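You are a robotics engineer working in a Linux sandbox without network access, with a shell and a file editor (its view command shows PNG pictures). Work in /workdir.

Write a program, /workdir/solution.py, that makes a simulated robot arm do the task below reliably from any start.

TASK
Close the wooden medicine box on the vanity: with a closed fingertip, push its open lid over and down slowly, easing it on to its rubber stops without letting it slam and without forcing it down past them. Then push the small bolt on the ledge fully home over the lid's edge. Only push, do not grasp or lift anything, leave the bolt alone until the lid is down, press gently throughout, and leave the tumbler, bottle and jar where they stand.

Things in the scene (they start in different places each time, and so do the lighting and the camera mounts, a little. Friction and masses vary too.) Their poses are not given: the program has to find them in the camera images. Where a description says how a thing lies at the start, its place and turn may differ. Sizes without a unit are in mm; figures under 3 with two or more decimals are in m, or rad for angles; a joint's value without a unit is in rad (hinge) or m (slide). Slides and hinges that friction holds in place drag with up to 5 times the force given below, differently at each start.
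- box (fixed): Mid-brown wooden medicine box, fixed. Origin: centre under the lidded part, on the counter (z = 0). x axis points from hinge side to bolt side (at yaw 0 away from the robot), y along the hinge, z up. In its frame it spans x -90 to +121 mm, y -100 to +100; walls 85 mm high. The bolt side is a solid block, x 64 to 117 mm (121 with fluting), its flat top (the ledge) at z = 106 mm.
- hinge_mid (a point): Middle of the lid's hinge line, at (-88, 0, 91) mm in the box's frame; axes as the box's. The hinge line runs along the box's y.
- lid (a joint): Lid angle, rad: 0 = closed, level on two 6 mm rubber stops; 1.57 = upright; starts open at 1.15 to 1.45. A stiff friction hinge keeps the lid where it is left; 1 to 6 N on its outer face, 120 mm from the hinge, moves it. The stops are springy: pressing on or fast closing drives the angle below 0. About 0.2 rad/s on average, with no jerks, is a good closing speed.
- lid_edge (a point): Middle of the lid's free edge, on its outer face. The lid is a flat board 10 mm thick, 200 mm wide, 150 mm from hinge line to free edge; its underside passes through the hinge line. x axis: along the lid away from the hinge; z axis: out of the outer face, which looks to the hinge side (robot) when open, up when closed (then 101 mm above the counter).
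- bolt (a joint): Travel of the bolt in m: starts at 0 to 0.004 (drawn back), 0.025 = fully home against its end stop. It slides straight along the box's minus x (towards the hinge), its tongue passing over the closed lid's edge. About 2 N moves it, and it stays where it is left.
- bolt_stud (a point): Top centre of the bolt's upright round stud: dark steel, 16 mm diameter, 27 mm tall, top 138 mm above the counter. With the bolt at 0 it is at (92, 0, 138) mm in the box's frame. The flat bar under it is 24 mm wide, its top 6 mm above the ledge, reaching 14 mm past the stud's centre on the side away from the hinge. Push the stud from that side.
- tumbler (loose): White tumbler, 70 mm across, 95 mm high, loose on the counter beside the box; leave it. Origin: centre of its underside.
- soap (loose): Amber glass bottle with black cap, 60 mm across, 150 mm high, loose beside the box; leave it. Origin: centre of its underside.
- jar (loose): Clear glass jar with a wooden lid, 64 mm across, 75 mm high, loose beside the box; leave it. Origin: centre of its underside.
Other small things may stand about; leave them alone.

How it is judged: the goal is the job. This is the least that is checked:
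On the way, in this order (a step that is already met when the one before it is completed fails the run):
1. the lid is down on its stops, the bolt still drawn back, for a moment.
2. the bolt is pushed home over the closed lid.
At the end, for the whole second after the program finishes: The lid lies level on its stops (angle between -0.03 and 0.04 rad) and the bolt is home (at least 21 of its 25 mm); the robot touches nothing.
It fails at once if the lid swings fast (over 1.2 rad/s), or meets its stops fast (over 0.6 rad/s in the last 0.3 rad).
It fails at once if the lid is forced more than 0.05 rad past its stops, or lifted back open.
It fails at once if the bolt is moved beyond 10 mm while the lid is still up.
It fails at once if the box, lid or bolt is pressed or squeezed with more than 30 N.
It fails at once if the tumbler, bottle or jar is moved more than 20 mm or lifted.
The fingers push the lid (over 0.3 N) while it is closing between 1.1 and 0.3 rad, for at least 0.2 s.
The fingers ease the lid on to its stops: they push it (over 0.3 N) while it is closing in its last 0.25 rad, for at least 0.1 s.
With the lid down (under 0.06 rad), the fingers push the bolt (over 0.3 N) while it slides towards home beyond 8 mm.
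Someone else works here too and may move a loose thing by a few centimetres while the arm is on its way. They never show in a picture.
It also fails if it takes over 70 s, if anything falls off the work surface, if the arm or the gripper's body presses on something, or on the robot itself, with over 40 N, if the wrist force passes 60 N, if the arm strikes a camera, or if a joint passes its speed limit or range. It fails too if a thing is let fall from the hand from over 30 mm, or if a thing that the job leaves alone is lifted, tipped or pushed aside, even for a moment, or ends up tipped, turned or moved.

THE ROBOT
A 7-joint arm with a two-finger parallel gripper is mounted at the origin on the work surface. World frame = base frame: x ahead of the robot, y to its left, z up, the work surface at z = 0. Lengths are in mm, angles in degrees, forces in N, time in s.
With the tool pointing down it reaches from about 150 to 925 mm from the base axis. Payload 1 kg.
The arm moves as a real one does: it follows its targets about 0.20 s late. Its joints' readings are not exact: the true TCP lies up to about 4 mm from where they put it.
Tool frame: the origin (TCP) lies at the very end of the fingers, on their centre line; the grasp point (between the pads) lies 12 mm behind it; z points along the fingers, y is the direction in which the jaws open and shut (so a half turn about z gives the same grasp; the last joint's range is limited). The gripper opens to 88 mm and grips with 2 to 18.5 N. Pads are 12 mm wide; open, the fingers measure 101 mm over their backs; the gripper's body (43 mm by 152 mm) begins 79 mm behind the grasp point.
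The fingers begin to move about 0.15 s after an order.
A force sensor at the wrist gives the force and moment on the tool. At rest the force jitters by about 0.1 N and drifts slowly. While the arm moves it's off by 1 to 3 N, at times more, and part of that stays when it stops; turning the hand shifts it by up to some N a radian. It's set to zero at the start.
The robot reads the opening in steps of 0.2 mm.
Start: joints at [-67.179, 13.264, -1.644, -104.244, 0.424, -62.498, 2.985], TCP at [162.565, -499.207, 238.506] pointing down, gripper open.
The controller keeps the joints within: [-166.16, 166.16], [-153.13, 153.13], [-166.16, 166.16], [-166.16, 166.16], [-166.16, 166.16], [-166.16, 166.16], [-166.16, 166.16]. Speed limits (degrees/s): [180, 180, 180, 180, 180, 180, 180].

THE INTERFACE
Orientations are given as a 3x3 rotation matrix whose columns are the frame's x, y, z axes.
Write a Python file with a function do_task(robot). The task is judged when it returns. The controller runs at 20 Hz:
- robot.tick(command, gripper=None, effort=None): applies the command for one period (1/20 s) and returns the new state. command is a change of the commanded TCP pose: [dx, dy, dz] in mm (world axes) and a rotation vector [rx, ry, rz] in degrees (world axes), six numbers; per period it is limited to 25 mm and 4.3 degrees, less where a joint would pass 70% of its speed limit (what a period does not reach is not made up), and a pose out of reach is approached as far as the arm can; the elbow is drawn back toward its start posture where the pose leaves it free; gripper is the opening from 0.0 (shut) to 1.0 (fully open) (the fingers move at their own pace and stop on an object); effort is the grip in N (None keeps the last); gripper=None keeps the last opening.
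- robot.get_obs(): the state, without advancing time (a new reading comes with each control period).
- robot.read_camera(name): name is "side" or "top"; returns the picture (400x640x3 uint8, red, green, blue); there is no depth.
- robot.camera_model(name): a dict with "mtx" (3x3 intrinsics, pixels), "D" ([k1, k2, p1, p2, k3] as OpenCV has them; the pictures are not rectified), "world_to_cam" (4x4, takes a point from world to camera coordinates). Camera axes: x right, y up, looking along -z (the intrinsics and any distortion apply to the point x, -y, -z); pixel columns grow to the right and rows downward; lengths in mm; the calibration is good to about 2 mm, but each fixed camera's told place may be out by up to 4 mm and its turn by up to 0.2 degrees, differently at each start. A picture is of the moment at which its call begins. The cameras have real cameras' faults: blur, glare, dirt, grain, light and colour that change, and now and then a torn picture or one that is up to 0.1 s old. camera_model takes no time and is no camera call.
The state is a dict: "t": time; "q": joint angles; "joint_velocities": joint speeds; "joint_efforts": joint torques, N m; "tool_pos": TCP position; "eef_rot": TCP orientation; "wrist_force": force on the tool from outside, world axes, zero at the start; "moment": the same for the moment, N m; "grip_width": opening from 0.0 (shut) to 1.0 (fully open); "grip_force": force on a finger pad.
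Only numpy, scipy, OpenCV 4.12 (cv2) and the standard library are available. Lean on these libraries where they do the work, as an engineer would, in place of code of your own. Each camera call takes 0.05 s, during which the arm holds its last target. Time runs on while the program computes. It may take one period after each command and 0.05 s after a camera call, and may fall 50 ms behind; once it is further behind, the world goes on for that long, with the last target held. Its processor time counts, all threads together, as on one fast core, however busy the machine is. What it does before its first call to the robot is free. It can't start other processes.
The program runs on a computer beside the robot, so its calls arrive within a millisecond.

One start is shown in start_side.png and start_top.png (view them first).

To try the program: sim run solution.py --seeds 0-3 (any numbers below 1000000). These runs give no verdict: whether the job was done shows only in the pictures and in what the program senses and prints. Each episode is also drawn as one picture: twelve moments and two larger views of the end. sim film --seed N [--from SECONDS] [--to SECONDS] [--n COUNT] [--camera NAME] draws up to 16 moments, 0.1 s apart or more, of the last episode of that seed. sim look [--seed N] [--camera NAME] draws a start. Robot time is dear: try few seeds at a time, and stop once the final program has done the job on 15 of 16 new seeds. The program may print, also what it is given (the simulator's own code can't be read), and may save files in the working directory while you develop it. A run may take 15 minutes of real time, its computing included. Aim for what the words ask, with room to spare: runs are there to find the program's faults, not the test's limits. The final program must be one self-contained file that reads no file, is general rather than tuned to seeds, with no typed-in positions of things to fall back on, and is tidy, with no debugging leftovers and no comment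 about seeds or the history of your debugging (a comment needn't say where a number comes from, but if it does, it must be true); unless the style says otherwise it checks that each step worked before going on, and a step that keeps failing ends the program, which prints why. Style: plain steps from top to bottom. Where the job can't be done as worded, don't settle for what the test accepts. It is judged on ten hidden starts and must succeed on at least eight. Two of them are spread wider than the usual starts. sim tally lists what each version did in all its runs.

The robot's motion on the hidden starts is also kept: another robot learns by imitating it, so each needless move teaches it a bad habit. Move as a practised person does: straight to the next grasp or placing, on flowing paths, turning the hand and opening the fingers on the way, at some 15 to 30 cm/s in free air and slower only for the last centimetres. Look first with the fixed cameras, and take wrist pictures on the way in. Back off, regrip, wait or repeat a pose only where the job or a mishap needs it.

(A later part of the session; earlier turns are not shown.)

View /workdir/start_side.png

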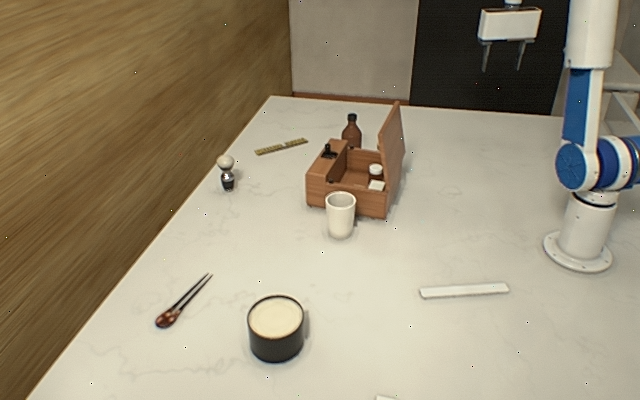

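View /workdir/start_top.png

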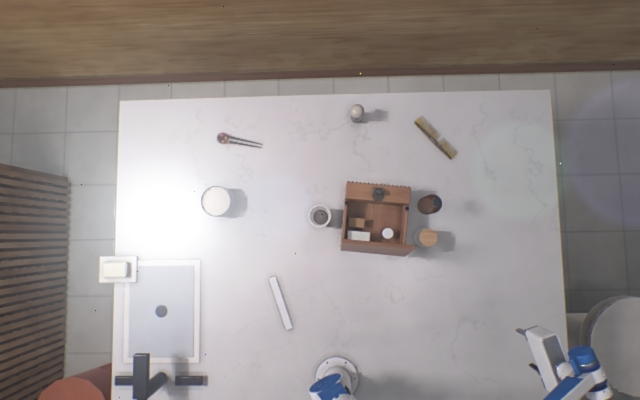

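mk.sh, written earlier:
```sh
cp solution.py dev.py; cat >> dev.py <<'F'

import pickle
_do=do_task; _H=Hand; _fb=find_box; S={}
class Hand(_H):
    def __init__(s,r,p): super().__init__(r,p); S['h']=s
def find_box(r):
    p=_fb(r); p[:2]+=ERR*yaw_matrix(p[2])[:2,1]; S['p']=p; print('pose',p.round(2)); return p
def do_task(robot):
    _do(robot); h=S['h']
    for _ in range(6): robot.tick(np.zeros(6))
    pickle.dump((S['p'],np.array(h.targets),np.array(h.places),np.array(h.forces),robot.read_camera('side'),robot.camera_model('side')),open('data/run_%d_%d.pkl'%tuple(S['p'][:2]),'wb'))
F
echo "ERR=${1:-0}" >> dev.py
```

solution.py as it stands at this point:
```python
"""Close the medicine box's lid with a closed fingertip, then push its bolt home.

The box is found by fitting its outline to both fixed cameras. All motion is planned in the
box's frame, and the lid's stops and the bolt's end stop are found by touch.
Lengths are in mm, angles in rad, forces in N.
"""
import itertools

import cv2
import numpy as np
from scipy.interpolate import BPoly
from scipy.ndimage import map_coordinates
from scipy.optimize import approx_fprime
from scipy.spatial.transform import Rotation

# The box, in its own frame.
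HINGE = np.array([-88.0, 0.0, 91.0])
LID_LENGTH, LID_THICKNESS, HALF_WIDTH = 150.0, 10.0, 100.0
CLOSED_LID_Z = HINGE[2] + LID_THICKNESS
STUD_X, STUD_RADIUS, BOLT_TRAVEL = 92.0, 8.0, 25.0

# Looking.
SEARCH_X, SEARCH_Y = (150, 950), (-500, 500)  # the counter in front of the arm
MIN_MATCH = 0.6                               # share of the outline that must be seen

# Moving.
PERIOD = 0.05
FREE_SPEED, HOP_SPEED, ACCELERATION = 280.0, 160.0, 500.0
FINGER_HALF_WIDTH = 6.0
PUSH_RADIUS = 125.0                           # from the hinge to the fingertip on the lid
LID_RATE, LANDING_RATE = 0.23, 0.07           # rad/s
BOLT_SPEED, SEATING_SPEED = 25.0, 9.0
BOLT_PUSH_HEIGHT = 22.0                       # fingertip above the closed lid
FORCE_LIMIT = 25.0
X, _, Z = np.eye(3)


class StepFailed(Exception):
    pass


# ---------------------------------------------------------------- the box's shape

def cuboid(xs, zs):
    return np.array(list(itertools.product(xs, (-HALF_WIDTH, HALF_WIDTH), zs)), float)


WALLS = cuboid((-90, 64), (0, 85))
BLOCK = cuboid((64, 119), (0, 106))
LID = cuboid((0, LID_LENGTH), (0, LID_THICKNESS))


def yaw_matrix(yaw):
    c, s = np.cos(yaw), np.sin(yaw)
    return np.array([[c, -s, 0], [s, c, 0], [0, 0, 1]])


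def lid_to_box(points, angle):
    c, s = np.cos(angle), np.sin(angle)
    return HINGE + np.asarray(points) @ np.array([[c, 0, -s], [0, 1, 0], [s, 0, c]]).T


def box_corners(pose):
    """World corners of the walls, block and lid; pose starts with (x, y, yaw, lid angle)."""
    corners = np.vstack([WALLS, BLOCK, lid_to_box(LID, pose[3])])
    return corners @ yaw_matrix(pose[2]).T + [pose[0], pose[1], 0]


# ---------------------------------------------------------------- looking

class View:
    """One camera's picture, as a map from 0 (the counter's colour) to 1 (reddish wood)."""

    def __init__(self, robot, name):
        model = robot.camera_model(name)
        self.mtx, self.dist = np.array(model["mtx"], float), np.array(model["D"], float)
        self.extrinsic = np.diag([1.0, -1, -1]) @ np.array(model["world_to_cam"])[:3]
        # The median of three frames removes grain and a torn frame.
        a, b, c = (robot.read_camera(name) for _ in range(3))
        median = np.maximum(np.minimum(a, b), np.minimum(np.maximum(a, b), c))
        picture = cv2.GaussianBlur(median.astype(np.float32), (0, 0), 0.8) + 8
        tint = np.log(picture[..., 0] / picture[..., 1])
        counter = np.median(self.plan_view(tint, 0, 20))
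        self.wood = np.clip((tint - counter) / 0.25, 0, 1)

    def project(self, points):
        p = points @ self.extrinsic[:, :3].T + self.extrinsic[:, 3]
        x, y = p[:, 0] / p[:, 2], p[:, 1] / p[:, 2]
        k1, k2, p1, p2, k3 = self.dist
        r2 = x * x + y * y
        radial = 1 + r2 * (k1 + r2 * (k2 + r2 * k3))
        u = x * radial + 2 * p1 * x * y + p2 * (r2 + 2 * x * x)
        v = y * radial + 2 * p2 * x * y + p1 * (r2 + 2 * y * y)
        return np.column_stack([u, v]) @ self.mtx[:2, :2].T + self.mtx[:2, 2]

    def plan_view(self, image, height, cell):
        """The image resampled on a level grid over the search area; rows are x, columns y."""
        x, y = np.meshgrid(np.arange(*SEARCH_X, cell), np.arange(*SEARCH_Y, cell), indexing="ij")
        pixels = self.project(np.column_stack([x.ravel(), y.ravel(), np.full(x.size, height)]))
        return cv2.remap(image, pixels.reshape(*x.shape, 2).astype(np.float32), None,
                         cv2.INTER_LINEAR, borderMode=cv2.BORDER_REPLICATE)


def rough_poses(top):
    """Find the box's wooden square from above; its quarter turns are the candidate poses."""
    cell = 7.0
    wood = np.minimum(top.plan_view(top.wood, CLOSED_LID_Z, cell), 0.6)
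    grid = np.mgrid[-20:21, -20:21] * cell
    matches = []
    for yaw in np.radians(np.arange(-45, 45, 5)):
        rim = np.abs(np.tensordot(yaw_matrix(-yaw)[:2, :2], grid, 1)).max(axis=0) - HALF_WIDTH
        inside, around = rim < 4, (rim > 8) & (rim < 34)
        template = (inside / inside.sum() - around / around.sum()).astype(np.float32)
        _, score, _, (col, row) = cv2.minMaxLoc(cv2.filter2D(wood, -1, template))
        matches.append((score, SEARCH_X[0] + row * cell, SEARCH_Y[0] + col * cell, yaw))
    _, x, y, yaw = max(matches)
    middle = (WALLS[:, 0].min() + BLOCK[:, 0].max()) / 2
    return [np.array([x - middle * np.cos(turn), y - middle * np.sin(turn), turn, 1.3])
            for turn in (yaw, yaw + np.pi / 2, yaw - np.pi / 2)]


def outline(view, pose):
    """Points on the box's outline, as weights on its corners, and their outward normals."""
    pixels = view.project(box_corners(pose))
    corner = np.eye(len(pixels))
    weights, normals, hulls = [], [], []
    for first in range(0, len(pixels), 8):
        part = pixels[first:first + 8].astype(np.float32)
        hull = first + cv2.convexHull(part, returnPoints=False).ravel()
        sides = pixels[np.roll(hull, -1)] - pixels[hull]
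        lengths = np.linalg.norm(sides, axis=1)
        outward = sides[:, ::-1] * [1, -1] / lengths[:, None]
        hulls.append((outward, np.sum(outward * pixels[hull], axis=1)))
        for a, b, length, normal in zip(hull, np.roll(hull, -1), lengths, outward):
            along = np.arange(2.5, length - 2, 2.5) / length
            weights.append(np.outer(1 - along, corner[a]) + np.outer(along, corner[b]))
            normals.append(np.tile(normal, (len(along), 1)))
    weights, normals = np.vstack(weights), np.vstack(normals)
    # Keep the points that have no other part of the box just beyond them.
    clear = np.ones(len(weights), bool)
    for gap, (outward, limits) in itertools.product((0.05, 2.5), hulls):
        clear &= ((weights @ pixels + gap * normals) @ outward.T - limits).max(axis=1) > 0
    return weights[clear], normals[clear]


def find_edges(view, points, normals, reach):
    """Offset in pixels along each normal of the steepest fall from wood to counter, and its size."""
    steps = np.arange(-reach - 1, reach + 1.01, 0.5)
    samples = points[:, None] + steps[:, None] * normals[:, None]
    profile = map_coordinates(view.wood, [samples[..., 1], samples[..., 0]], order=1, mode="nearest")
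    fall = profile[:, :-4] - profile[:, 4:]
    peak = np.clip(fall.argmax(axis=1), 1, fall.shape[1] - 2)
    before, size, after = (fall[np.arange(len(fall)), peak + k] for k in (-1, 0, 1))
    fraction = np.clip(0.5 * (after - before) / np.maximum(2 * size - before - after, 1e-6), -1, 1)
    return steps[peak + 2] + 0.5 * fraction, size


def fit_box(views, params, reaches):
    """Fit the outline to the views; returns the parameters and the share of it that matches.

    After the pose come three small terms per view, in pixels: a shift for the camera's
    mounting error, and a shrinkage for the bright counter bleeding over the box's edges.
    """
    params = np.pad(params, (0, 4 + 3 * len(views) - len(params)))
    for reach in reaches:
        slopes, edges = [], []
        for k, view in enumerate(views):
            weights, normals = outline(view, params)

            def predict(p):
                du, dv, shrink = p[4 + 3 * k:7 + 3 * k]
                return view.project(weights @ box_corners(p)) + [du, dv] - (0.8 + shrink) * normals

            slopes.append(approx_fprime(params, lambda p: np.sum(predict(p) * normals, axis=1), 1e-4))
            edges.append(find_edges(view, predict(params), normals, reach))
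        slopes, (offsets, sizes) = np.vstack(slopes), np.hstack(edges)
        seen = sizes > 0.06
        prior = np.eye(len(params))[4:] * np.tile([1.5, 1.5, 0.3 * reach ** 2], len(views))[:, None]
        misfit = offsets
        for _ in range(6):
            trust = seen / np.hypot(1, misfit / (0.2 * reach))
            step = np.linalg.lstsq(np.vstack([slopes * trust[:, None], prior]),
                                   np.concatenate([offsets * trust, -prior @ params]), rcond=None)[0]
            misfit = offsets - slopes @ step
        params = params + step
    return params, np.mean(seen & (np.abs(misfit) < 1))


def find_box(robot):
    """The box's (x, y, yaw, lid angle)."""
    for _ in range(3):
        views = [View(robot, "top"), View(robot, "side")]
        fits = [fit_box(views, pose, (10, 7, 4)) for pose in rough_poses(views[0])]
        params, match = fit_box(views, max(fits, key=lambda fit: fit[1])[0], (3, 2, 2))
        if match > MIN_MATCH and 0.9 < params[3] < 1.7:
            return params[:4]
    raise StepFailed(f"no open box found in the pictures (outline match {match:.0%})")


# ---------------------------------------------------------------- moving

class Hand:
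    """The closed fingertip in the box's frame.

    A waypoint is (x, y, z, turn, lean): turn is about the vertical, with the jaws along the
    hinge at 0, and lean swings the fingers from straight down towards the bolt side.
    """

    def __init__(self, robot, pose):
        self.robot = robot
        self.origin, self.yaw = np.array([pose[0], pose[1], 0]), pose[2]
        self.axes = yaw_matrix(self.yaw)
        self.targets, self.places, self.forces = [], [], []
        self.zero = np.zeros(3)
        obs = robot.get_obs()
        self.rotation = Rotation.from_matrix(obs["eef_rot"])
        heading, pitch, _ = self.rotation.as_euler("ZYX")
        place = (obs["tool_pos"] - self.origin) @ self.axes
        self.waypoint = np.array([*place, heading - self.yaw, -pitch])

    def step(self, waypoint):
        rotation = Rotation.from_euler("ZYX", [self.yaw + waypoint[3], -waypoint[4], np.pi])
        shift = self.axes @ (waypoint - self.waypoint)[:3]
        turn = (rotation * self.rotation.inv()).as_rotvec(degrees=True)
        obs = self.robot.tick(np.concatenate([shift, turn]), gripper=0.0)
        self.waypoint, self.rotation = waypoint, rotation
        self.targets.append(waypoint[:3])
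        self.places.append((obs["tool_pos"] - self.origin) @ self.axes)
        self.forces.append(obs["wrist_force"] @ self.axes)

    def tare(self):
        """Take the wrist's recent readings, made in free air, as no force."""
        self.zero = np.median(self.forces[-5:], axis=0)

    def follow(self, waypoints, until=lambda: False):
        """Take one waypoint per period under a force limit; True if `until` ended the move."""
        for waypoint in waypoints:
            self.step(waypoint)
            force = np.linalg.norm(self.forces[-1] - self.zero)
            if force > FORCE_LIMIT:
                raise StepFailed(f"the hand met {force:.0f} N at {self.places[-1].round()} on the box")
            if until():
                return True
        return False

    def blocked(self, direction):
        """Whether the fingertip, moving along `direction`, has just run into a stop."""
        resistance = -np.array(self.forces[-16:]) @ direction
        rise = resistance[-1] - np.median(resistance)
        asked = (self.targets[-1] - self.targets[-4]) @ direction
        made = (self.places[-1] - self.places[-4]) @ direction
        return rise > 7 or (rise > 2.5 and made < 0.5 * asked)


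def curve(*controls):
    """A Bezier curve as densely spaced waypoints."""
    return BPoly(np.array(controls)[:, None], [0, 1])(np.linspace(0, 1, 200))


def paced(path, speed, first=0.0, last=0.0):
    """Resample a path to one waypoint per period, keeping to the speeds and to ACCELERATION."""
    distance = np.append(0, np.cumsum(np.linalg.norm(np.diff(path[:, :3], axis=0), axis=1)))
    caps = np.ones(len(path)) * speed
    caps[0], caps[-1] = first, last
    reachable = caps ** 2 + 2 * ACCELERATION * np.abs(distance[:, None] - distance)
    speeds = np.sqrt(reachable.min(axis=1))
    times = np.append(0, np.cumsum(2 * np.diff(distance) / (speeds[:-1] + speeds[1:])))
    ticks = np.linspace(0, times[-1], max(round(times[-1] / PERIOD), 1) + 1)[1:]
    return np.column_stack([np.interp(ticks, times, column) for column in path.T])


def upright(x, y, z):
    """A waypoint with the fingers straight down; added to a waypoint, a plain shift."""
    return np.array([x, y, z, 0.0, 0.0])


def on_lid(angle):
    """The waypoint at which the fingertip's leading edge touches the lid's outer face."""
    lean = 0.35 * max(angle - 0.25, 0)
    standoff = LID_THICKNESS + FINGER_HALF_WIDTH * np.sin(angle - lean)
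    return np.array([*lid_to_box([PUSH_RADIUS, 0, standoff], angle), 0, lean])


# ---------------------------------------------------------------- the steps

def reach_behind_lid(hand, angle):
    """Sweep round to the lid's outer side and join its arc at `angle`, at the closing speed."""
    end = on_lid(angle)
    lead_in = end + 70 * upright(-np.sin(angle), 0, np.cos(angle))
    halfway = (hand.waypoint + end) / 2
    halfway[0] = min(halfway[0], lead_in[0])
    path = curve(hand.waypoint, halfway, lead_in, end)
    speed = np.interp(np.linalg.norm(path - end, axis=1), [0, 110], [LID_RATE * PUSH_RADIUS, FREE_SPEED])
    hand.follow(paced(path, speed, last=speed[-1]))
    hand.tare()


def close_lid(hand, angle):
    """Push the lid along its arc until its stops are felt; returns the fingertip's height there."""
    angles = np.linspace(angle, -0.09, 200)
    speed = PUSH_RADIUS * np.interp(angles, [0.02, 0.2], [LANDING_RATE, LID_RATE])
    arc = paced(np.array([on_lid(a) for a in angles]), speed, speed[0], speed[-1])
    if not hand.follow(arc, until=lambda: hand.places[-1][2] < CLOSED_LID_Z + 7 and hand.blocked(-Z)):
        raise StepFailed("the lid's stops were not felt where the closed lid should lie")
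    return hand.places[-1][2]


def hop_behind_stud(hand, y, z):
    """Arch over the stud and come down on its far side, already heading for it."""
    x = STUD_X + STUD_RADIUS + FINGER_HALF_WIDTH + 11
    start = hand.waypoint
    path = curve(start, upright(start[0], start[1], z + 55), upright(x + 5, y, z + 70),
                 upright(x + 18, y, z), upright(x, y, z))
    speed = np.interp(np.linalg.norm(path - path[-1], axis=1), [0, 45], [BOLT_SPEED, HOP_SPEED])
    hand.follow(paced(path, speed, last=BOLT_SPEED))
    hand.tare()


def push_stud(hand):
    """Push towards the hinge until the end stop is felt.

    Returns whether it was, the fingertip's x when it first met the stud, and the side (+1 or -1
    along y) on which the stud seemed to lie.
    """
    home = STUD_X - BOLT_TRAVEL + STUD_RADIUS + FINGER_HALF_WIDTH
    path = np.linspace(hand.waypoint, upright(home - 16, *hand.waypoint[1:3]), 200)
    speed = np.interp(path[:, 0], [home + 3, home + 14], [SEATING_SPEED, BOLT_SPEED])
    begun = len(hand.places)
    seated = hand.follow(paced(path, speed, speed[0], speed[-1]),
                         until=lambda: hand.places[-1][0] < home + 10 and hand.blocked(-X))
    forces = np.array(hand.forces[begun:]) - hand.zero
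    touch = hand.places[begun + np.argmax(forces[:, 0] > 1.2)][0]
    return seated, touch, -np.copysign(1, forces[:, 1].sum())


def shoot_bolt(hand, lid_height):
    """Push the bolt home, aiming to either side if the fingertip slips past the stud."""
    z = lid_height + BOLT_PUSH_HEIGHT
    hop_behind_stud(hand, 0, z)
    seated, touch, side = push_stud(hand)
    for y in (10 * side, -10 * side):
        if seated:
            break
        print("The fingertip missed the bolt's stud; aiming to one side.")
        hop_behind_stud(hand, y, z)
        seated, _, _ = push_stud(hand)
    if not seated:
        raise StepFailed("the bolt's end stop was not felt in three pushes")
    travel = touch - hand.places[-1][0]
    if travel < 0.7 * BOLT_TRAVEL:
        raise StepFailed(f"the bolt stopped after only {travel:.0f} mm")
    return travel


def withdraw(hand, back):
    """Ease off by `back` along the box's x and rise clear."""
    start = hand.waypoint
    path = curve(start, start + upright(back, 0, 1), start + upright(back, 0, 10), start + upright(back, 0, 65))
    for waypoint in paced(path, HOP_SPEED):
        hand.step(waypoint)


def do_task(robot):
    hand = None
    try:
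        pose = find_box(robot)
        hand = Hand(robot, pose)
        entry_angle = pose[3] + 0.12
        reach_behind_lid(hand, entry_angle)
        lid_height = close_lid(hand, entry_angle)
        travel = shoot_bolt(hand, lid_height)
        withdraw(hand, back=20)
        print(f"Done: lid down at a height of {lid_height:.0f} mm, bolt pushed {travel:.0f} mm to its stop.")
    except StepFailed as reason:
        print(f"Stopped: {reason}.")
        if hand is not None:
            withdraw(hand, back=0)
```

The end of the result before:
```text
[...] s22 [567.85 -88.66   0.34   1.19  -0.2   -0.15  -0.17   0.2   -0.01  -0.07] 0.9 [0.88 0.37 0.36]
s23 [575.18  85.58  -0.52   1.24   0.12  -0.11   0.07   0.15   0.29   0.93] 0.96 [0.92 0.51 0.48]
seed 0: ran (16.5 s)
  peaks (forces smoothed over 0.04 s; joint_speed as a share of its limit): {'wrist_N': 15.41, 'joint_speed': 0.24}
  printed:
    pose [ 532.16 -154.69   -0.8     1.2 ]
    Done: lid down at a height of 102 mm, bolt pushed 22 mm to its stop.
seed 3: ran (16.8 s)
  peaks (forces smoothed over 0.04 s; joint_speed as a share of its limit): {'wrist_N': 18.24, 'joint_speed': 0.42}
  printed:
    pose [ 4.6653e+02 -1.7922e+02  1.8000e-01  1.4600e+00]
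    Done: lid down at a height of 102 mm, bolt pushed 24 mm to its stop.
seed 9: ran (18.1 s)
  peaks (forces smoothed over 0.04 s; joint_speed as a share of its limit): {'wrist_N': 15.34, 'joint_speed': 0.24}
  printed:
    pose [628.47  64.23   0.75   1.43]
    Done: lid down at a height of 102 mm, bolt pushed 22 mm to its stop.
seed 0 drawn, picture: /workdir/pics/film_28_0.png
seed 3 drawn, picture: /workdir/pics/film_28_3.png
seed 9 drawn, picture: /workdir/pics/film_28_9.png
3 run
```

```bash
cd /workdir; cat > plot.py <<'E'
import pickle,glob,sys,os
from solution import *
fs=sorted(glob.glob('data/run_*.pkl'),key=os.path.getmtime)[-int(sys.argv[1]):]
rows=[];ends=[]
for f in fs:
    pose,T,P,F,im,m=pickle.load(open(f,'rb'))
    W=np.full((260,1500,3),255,'u1')
    def pl(x,y,c): cv2.polylines(W,[np.c_[x,y].astype('i4')],False,c,1,cv2.LINE_AA)
    t=np.arange(len(T))*2.6
    for g in range(-10,21,5): pl([0,1000],[170-g*8]*2,(220,)*3)
    for k,c in enumerate([(0,0,255),(0,160,0),(255,0,0)]): pl(t,170-F[:,k]*8,c)
    v=np.linalg.norm(np.diff(P,axis=0),axis=1)*20; pl(t[1:],258-v*.8,(0,0,0))
    mm=lambda A:(1220+A[:,0]*1.7,258-(A[:,2]-90)*1.7)
    k=np.abs(P[:,1])<110
    pl(*mm(T[k]),(200,200,200));pl(*mm(P[k]),(0,0,0));pl(*mm(np.array([[84,0,112],[84,0,138],[100,0,138],[100,0,112],[106,0,112],[106,0,106],[64,0,106]])),(0,0,255))
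    pl(*mm(lid_to_box([[0,0,10],[150,0,10]],pose[3])),(0,100,200))
    rows.append(W)
    class R:
        camera_model=lambda s,n:m
        read_camera=lambda s,n:im
    V=View(R(),'side');p,s=fit_box([V],np.r_[pose[:3],0.],(4,3,2))
    pr=lambda q:V.project(np.array(q,float)@yaw_matrix(p[2]).T+[p[0],p[1],0])+p[4:6]
    c0=pr([[20,0,100]])[0].astype(int)-[75,55]
    e=cv2.resize(im[c0[1]:c0[1]+110,c0[0]:c0[0]+150,::-1],None,fx=3,fy=3,interpolation=cv2.INTER_CUBIC)
    for q,c in zip(pr([[67,0,138],[92,0,138]]),[(0,255,0),(0,0,255)]): cv2.circle(e,tuple(np.round((q-c0+.5)*3).astype(int)),2,c,-1)
    ends.append(e)
    i=np.argmin(P[:,2]);j=i+np.argmax(P[i:,0]);l=j+np.argmin(P[j:,0])
    ang=np.arctan2(P[:i,2]-91,P[:i,0]+88);w=-np.diff(ang)*20;k=(ang[1:]<pose[3]+.12)&(np.abs(P[1:i,1])<10)
    print(f,'lid by cam %.3f'%p[3],'zmin %.1f'%P[i,2],'xhome %.1f'%P[l,0],'rate max %.2f mean %.2f'%(w[k].max(),w[k].mean()),'vmax %.0f'%v.max(),'Flid',(F[i-20]-F[j]).round(1),'Fbolt',(F[l-15]-F[j]).round(1),'Fmax %.1f %.1f'%(np.linalg.norm(F[i-5:i+8]-F[j],axis=1).max(),np.linalg.norm(F[l-5:l+8]-F[j],axis=1).max()))
cv2.imwrite('pics/plot.png',np.vstack(rows[:6]))
while len(ends)%4: ends.append(ends[0]*0)
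cv2.imwrite('pics/ends.png',np.vstack([np.hstack(ends[i:i+4]) for i in range(0,len(ends),4)]))
E
python3 plot.py 3
```

View /workdir/pics/plot.png

View /workdir/pics/ends.png

```text
data/run_532_-154.pkl lid by cam 0.006 zmin 101.9 xhome 81.4 rate max 0.24 mean 0.20 vmax 279 Flid [-5.9 -0.9  5.3] Fbolt [ 5.5  1.  -4.3] Fmax 15.9 13.0
data/run_466_-179.pkl lid by cam -0.036 zmin 101.7 xhome 81.4 rate max 0.24 mean 0.20 vmax 294 Flid [-5.7  2.1  5.3] Fbolt [ 2.2  0.2 -1.9] Fmax 18.4 9.1
data/run_628_64.pkl lid by cam -0.005 zmin 102.0 xhome 78.4 rate max 0.24 mean 0.20 vmax 278 Flid [-6.3  2.1  4.8] Fbolt [ 3.1 -0.8 -1.5] Fmax 15.5 9.1
```

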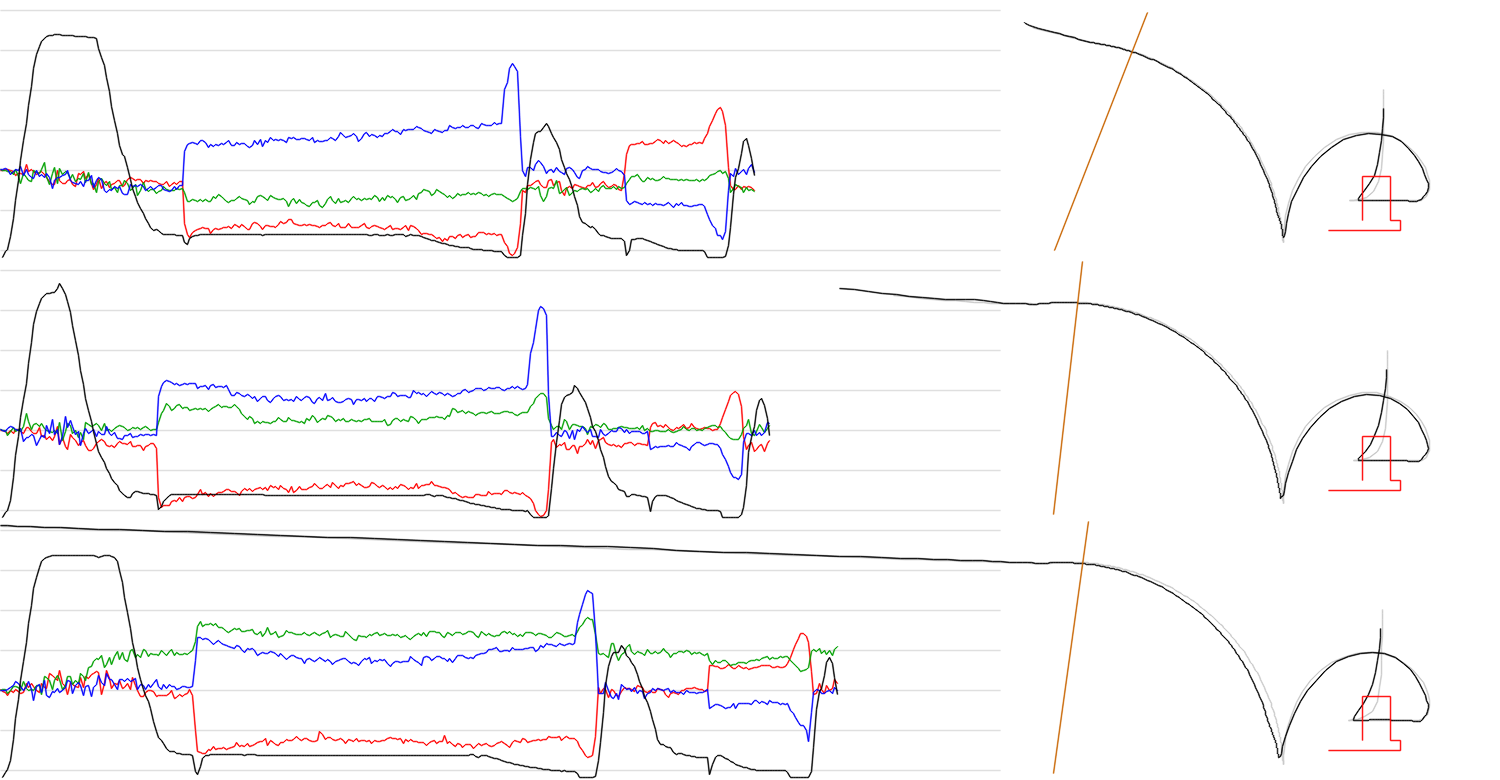

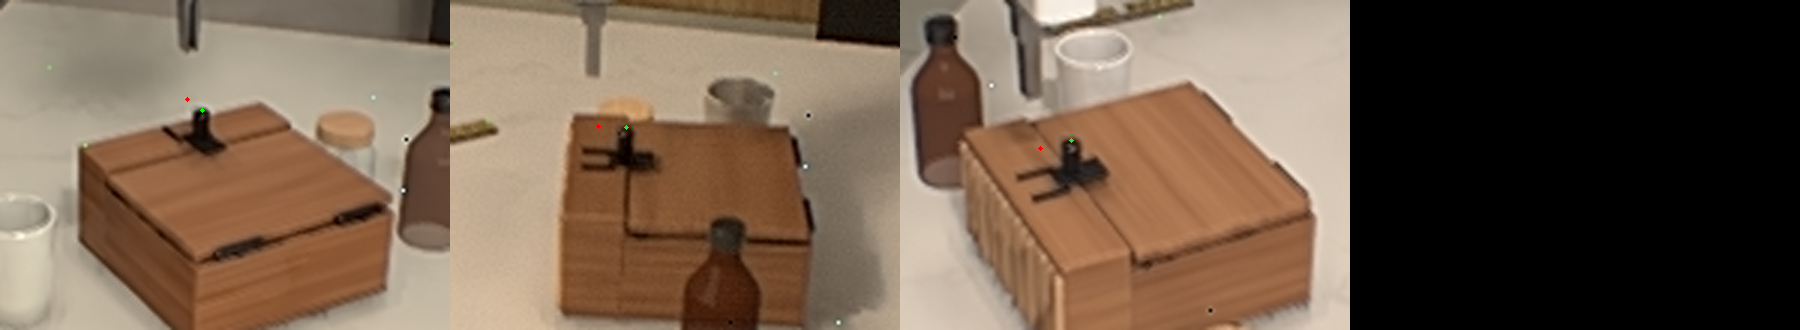

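```bash
cd /workdir; python3 - <<'E'
s=open('solution.py').read()
s=s.replace("PUSH_RADIUS = 125.0 ","PUSH_RADIUS = 130.0 ")
s=s.replace("LID_RATE, LANDING_RATE = 0.23, 0.07           # rad/s","LID_RATE, LANDING_RATE = 0.23, 0.05           # rad/s")
s=s.replace("BOLT_SPEED, SEATING_SPEED = 25.0, 9.0\n","BOLT_SPEED, SEATING_SPEED = 25.0, 9.0\nRELEASE_SPEED = 60.0                          # off a stop, so that the force does not build\n")
s=s.replace("""    standoff = LID_THICKNESS + FINGER_HALF_WIDTH * np.sin(angle - lean)
    return np.array([*lid_to_box([PUSH_RADIUS, 0, standoff], angle), 0, lean])""","""    edge = lid_to_box([PUSH_RADIUS, 0, LID_THICKNESS], angle)
    centre = edge - FINGER_HALF_WIDTH * np.array([np.cos(lean), 0, np.sin(lean)])
    return np.array([*centre, 0, lean])""")
s=s.replace("paced(path, speed, last=BOLT_SPEED)","paced(path, speed, RELEASE_SPEED, BOLT_SPEED)")
s=s.replace("paced(path, HOP_SPEED)","paced(path, HOP_SPEED, RELEASE_SPEED)")
s=s.replace("[0.02, 0.2], [LANDING","[0.01, 0.18], [LANDING")
open('solution.py','w').write(s)
E
sh mk.sh 9; sim run dev.py --seeds 3; sh mk.sh -15; sim run dev.py --seeds 4;  sh mk.sh 20; sim run dev.py --seeds 5; python3 plot.py 3
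```

View /workdir/pics/plot.png

View /workdir/pics/ends.png

```text
seed 3: ran (16.55 s)
  peaks (forces smoothed over 0.04 s; joint_speed as a share of its limit): {'wrist_N': 13.7, 'joint_speed': 0.39}
  printed:
    pose [ 4.6495e+02 -1.7036e+02  1.8000e-01  1.4600e+00]
    Done: lid down at a height of 102 mm, bolt pushed 24 mm to its stop.
seed 3 drawn, picture: /workdir/pics/film_29_3.png
1 run
seed 4: ran (21.05 s)
  peaks (forces smoothed over 0.04 s; joint_speed as a share of its limit): {'wrist_N': 10.01, 'joint_speed': 0.15}
  printed:
    pose [5.8254e+02 3.2840e+01 1.8000e-01 1.2500e+00]
    The fingertip missed the bolt's stud; aiming to one side.
    Done: lid down at a height of 102 mm, bolt pushed 38 mm to its stop.
seed 4 drawn, picture: /workdir/pics/film_30_4.png
1 run
seed 5: ran (27.8 s)
  peaks (forces smoothed over 0.04 s; joint_speed as a share of its limit): {'wrist_N': 13.3, 'joint_speed': 0.21}
  printed:
    pose [ 5.4344e+02  1.5282e+02 -2.1000e-01  1.4000e+00]
    The fingertip missed the bolt's stud; aiming to one side.
    The fingertip missed the bolt's stud; aiming to one side.
    Done: lid down at a height of 102 mm, bolt pushed 41 mm to its stop.
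seed 5 drawn, picture: /workdir/pics/film_31_5.png
1 run
data/run_464_-170.pkl lid by cam -0.038 zmin 101.8 xhome 81.4 rate max 0.25 mean 0.20 vmax 287 Flid [-5.   1.3  6. ] Fbolt [ 1.3 -0.5 -1.8] Fmax 14.7 8.0
data/run_582_32.pkl lid by cam 0.175 zmin 102.0 xhome 82.6 rate max 0.25 mean 0.21 vmax 281 Flid [0.2 2.5 3. ] Fbolt [ 4.1  0.2 -2.4] Fmax 8.8 10.7
data/run_543_152.pkl lid by cam 0.011 zmin 101.9 xhome 80.2 rate max 0.25 mean 0.20 vmax 280 Flid [-5.3 -0.5  5.2] Fbolt [ 5.3  1.  -4.9] Fmax 13.2 13.5
```

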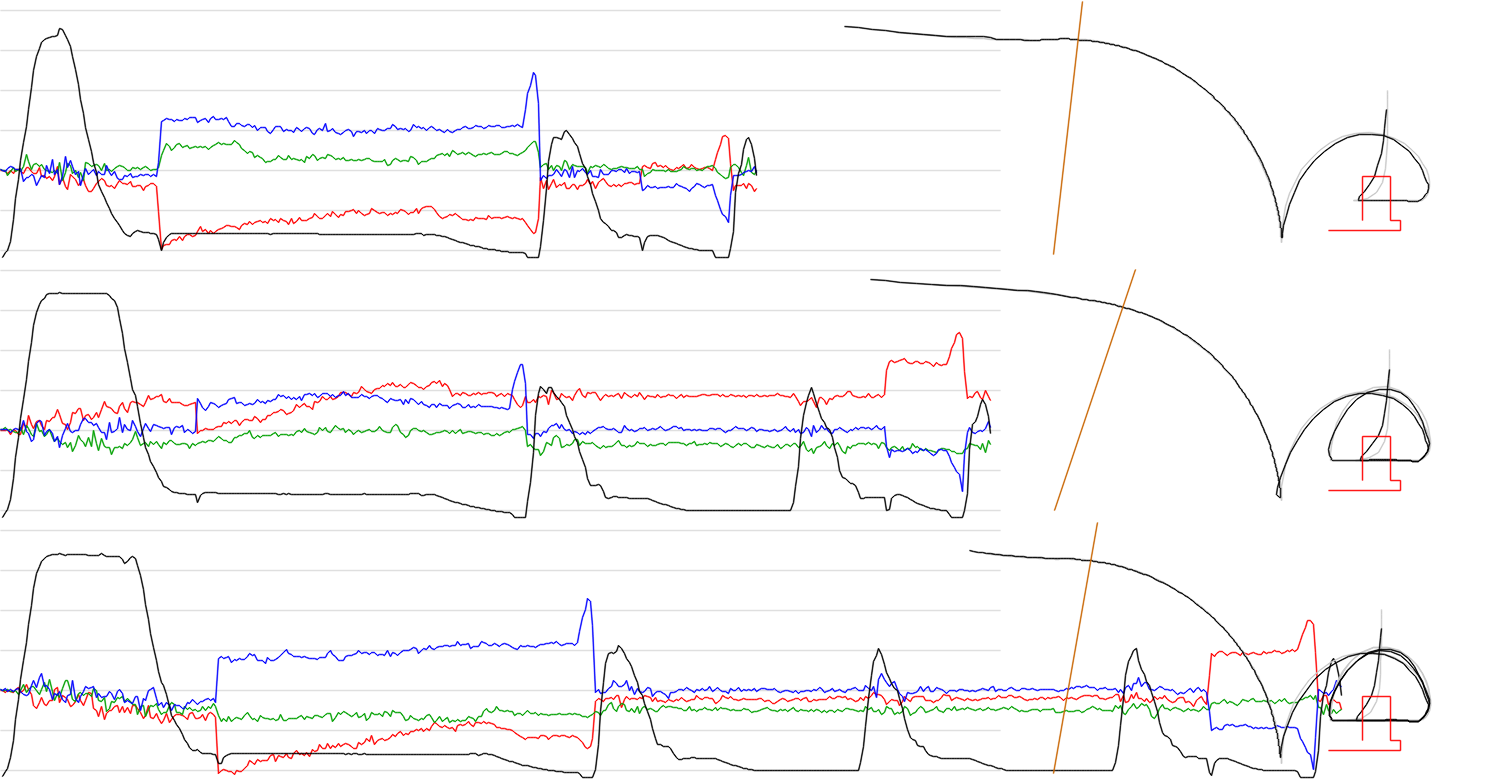

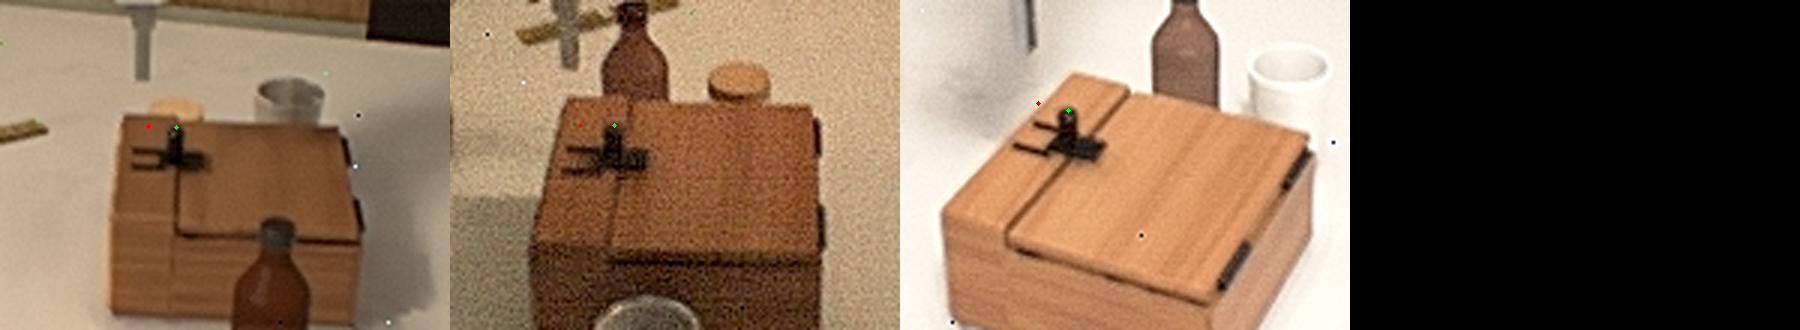

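```bash
cd /workdir; python3 - <<'E'
s=open('solution.py').read()
s=s.replace("""    Returns whether it was, the fingertip's x when it first met the stud, and the side (+1 or -1
    along y) on which the stud seemed to lie.""","""    Returns whether it was, the fingertip's x at each moment of contact, and the side (+1 or -1
    along y) on which the stud seemed to lie.""")
s=s.replace("""    touch = hand.places[begun + np.argmax(forces[:, 0] > 1.2)][0]
    return seated, touch,""","""    contacts = np.array(hand.places[begun:])[forces[:, 0] > 1.2, 0]
    return seated, list(contacts),""")
s=s.replace("seated, touch, side = push_stud","seated, contacts, side = push_stud")
s=s.replace("        seated, _, _ = push_stud(hand)\n","        seated, more, _ = push_stud(hand)\n        contacts += more\n")
s=s.replace("travel = touch - hand.places[-1][0]","travel = max(contacts, default=0) - hand.places[-1][0]")
open('solution.py','w').write(s)
E
cat > ends.py <<'E'
import sys,glob,cv2,numpy as np
T=[]
for s in sys.argv[1:]:
    im=cv2.imread(sorted(glob.glob(f'pics/film_*_{s}.png'))[-1])
    a=cv2.resize(im[:225,:300][50:190,90:240],(300,280),interpolation=cv2.INTER_CUBIC)
    b=cv2.resize(im[675:,600:][100:380,180:480],(600,560),interpolation=cv2.INTER_CUBIC)
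    b=cv2.resize(b,(450,420),interpolation=cv2.INTER_AREA);a=cv2.resize(a,(450,420))
    cv2.putText(a,s,(5,25),0,.8,(0,0,255),2);T.append(np.hstack([a,b]))
cv2.imwrite('pics/ends.png',np.vstack([np.hstack(T[i:i+2]) for i in range(0,len(T),2)]))
E
sim run solution.py --seeds 1000-1007 | grep -v -e drawn -e printed; python3 ends.py $(seq 1000 1007)
```

View /workdir/pics/ends.png

```text
seed 1000: ran (15.55 s)
  peaks (forces smoothed over 0.04 s; joint_speed as a share of its limit): {'wrist_N': 9.59, 'joint_speed': 0.19}
    Done: lid down at a height of 102 mm, bolt pushed 23 mm to its stop.
seed 1001: ran (15.2 s)
  peaks (forces smoothed over 0.04 s; joint_speed as a share of its limit): {'wrist_N': 13.15, 'joint_speed': 0.4}
    Done: lid down at a height of 102 mm, bolt pushed 24 mm to its stop.
seed 1002: ran (16.3 s)
  peaks (forces smoothed over 0.04 s; joint_speed as a share of its limit): {'wrist_N': 13.3, 'joint_speed': 0.18}
    Done: lid down at a height of 102 mm, bolt pushed 25 mm to its stop.
seed 1003: ran (16.15 s)
  peaks (forces smoothed over 0.04 s; joint_speed as a share of its limit): {'wrist_N': 12.55, 'joint_speed': 0.26}
    Done: lid down at a height of 102 mm, bolt pushed 25 mm to its stop.
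seed 1004: ran (16.4 s)
  peaks (forces smoothed over 0.04 s; joint_speed as a share of its limit): {'wrist_N': 14.49, 'joint_speed': 0.14}
    Done: lid down at a height of 102 mm, bolt pushed 21 mm to its stop.
seed 1005: ran (16.45 s)
  peaks (forces smoothed over 0.04 s; joint_speed as a share of its limit): {'wrist_N': 12.3, 'joint_speed': 0.16}
    Done: lid down at a height of 102 mm, bolt pushed 21 mm to its stop.
seed 1006: ran (17.25 s)
  peaks (forces smoothed over 0.04 s; joint_speed as a share of its limit): {'wrist_N': 13.39, 'joint_speed': 0.21}
    Done: lid down at a height of 102 mm, bolt pushed 25 mm to its stop.
seed 1007: ran (16.75 s)
  peaks (forces smoothed over 0.04 s; joint_speed as a share of its limit): {'wrist_N': 11.78, 'joint_speed': 0.16}
    Done: lid down at a height of 102 mm, bolt pushed 22 mm to its stop.
8 run
```

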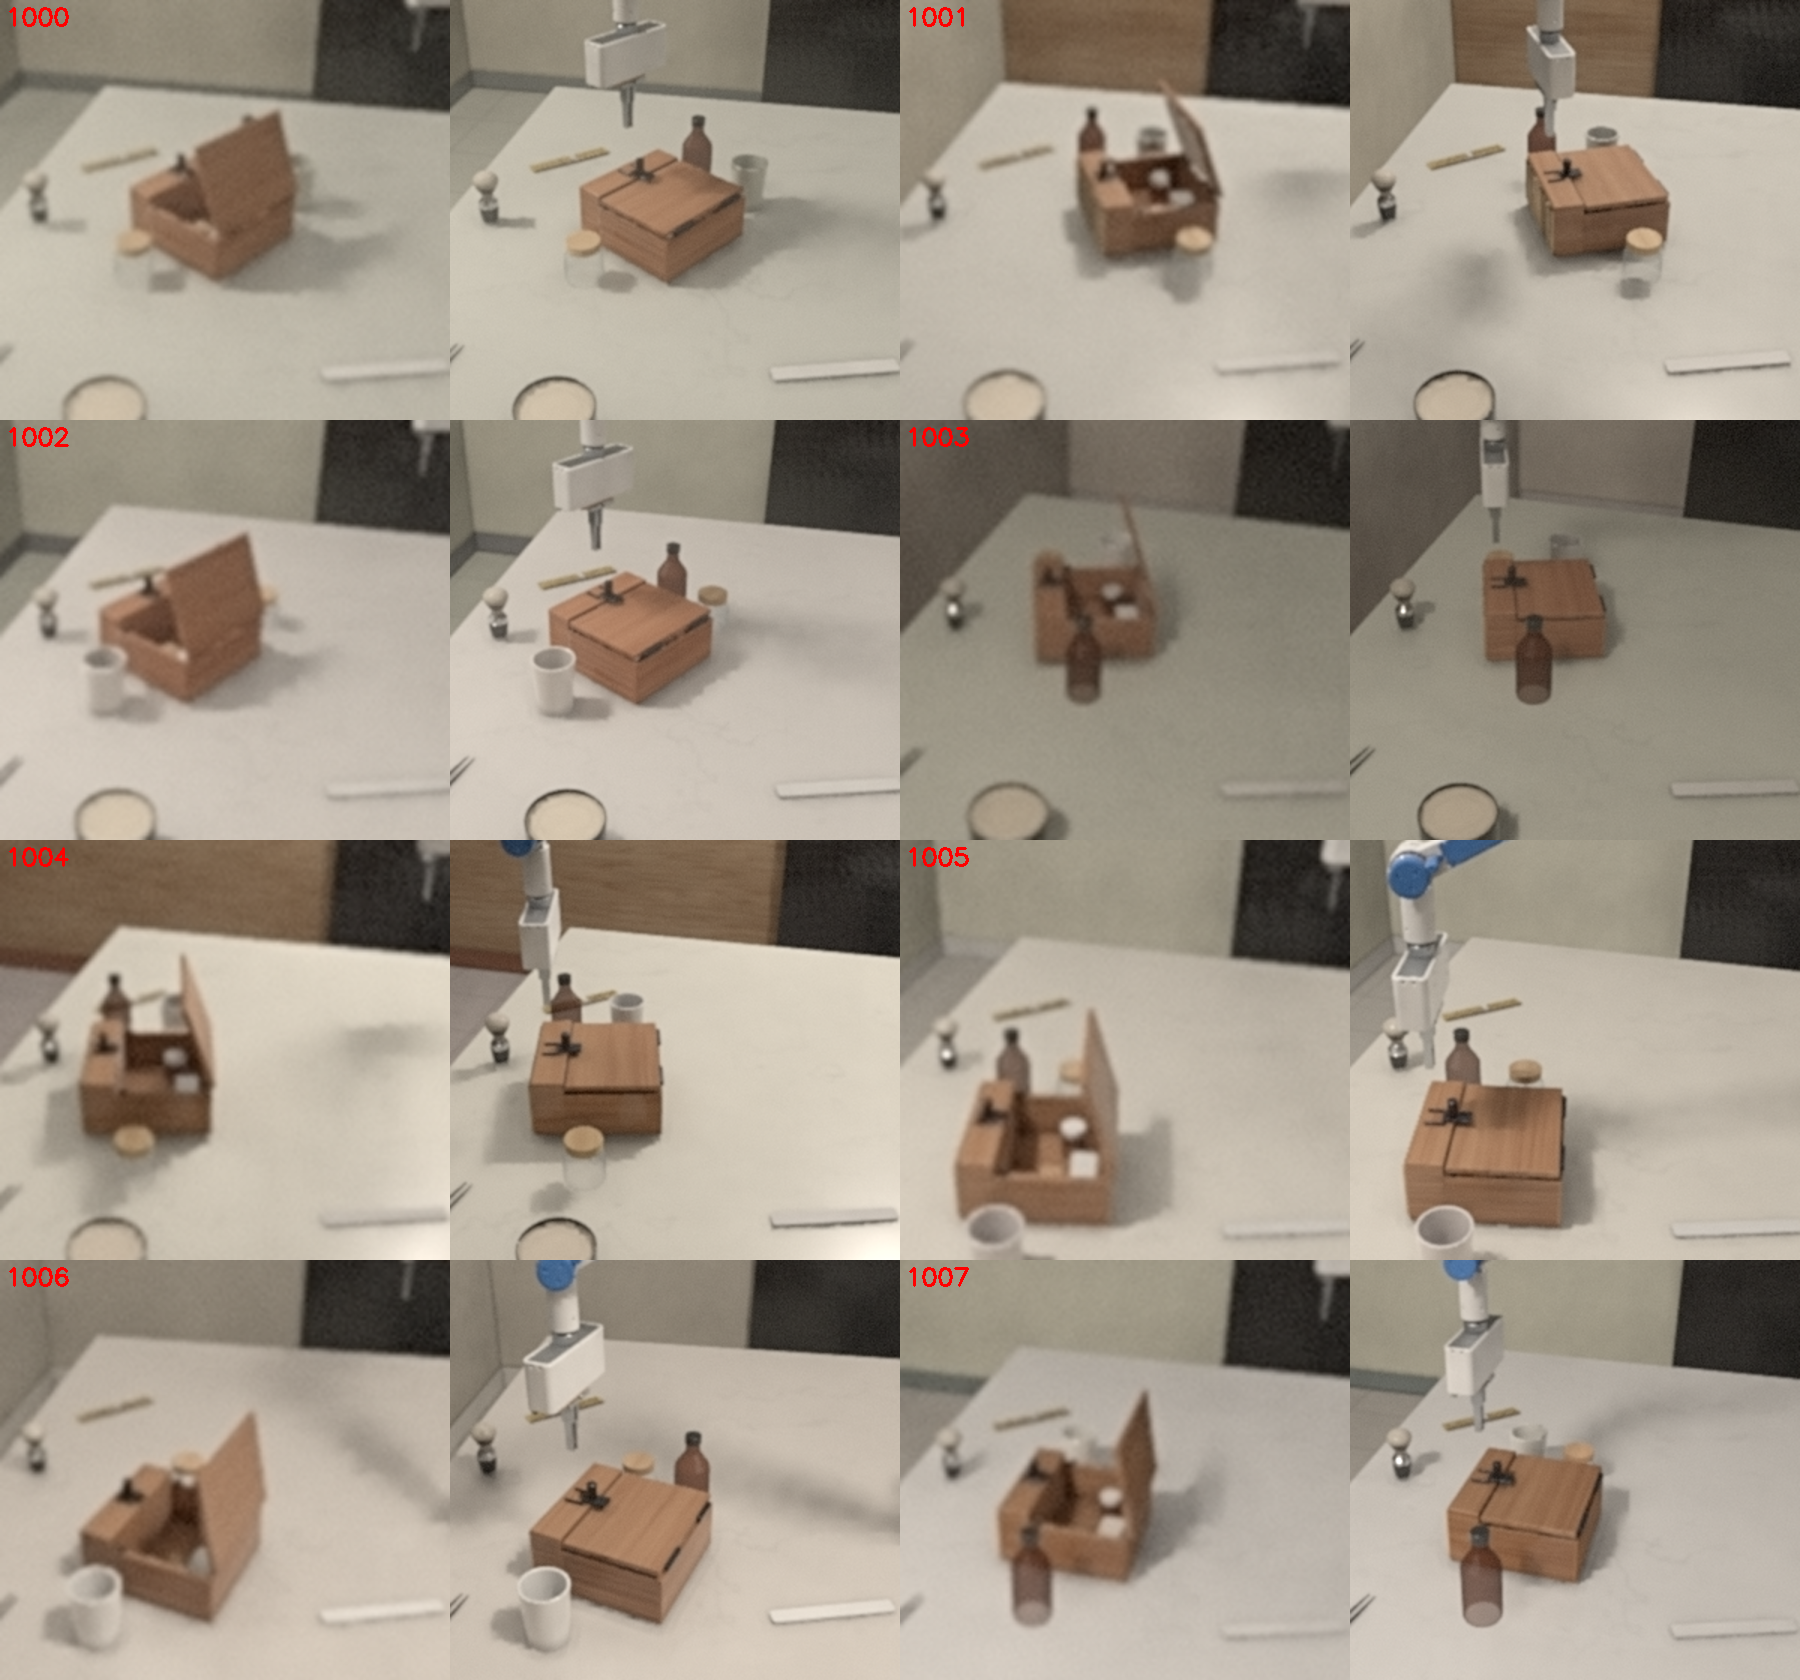

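```bash
cd /workdir; cat > chk.py <<'E'
from solution import *
class Rb:
    def __init__(s): s.p=np.array([162.565,-499.207,238.5]);s.c=[]
    def get_obs(s): return dict(tool_pos=s.p.copy(),eef_rot=Rotation.from_euler('ZYX',[-1.256,0,np.pi]).as_matrix(),wrist_force=np.zeros(3))
    def tick(s,c,gripper): s.p=s.p+c[:3];s.c.append(np.r_[c,s.p]);return s.get_obs()
R=[]
for x,y,w,a in itertools.product((420,550,700),(-280,-100,100,280),(-1.1,-.6,0,.6,1.1),(1.15,1.45)):
    r=Rb();h=Hand(r,[x,y,w,a]);reach_behind_lid(h,a+.12);c=np.array(r.c);P=np.array(h.places)
    d=(P-HINGE)@[-np.sin(a),0,np.cos(a)]-16;k=(np.abs(P[:,1])<160)&(np.abs(P[:,1])>30)
    R.append([x,y,w,a,np.linalg.norm(c[:,3:6],axis=1).max(),d[k].min() if k.any() else 99,np.hypot(c[:,6],c[:,7]).min(),len(c)*.05])
R=np.array(R);np.set_printoptions(precision=2,suppress=True)
print('turn/tick',R[R[:,4].argmax()],(R[:,4]>4.3).mean());print('clear',R[R[:,5].argmin()]);print('radius',R[R[:,6].argmin()]);print('time',R[:,7].min(),R[:,7].max())
E
python3 chk.py
python3 - <<'E'
s=open('solution.py').read()
s=s.replace("FINGER_HALF_WIDTH = 6.0\n","TURN_RATE = 1.1                               # rad/s, within the controller's limit per period\nFINGER_HALF_WIDTH = 6.0\n")
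s=s.replace("""    hand.follow(paced(path, speed, last=speed[-1]))
""","""    slope = np.gradient(path, axis=0)
    turn_per_mm = np.linalg.norm(slope[:, 3:], axis=1) / np.linalg.norm(slope[:, :3], axis=1)
    speed = np.minimum(speed, TURN_RATE / np.maximum(turn_per_mm, 1e-6))
    hand.follow(paced(path, speed, last=speed[-1]))
""")
open('solution.py','w').write(s)
E
python3 chk.py
```

```text
turn/tick [ 420.   -280.      1.1     1.45    9.57   96.6   517.53    1.75] 0.10833333333333334
clear [420.   280.    -1.1    1.45   0.6   -0.03 157.78   4.45]
radius [420.   280.    -0.6    1.45   0.82  43.5  148.9    4.15]
time 1.7000000000000002 4.75
turn/tick [ 550.   -280.      0.6     1.15    3.18  301.88  516.5     2.55] 0.0
clear [420.   280.    -1.1    1.45   0.6   -0.03 157.78   4.45]
radius [420.   280.    -0.6    1.45   0.82  43.5  148.9    4.15]
time 2.0500000000000003 4.75
```

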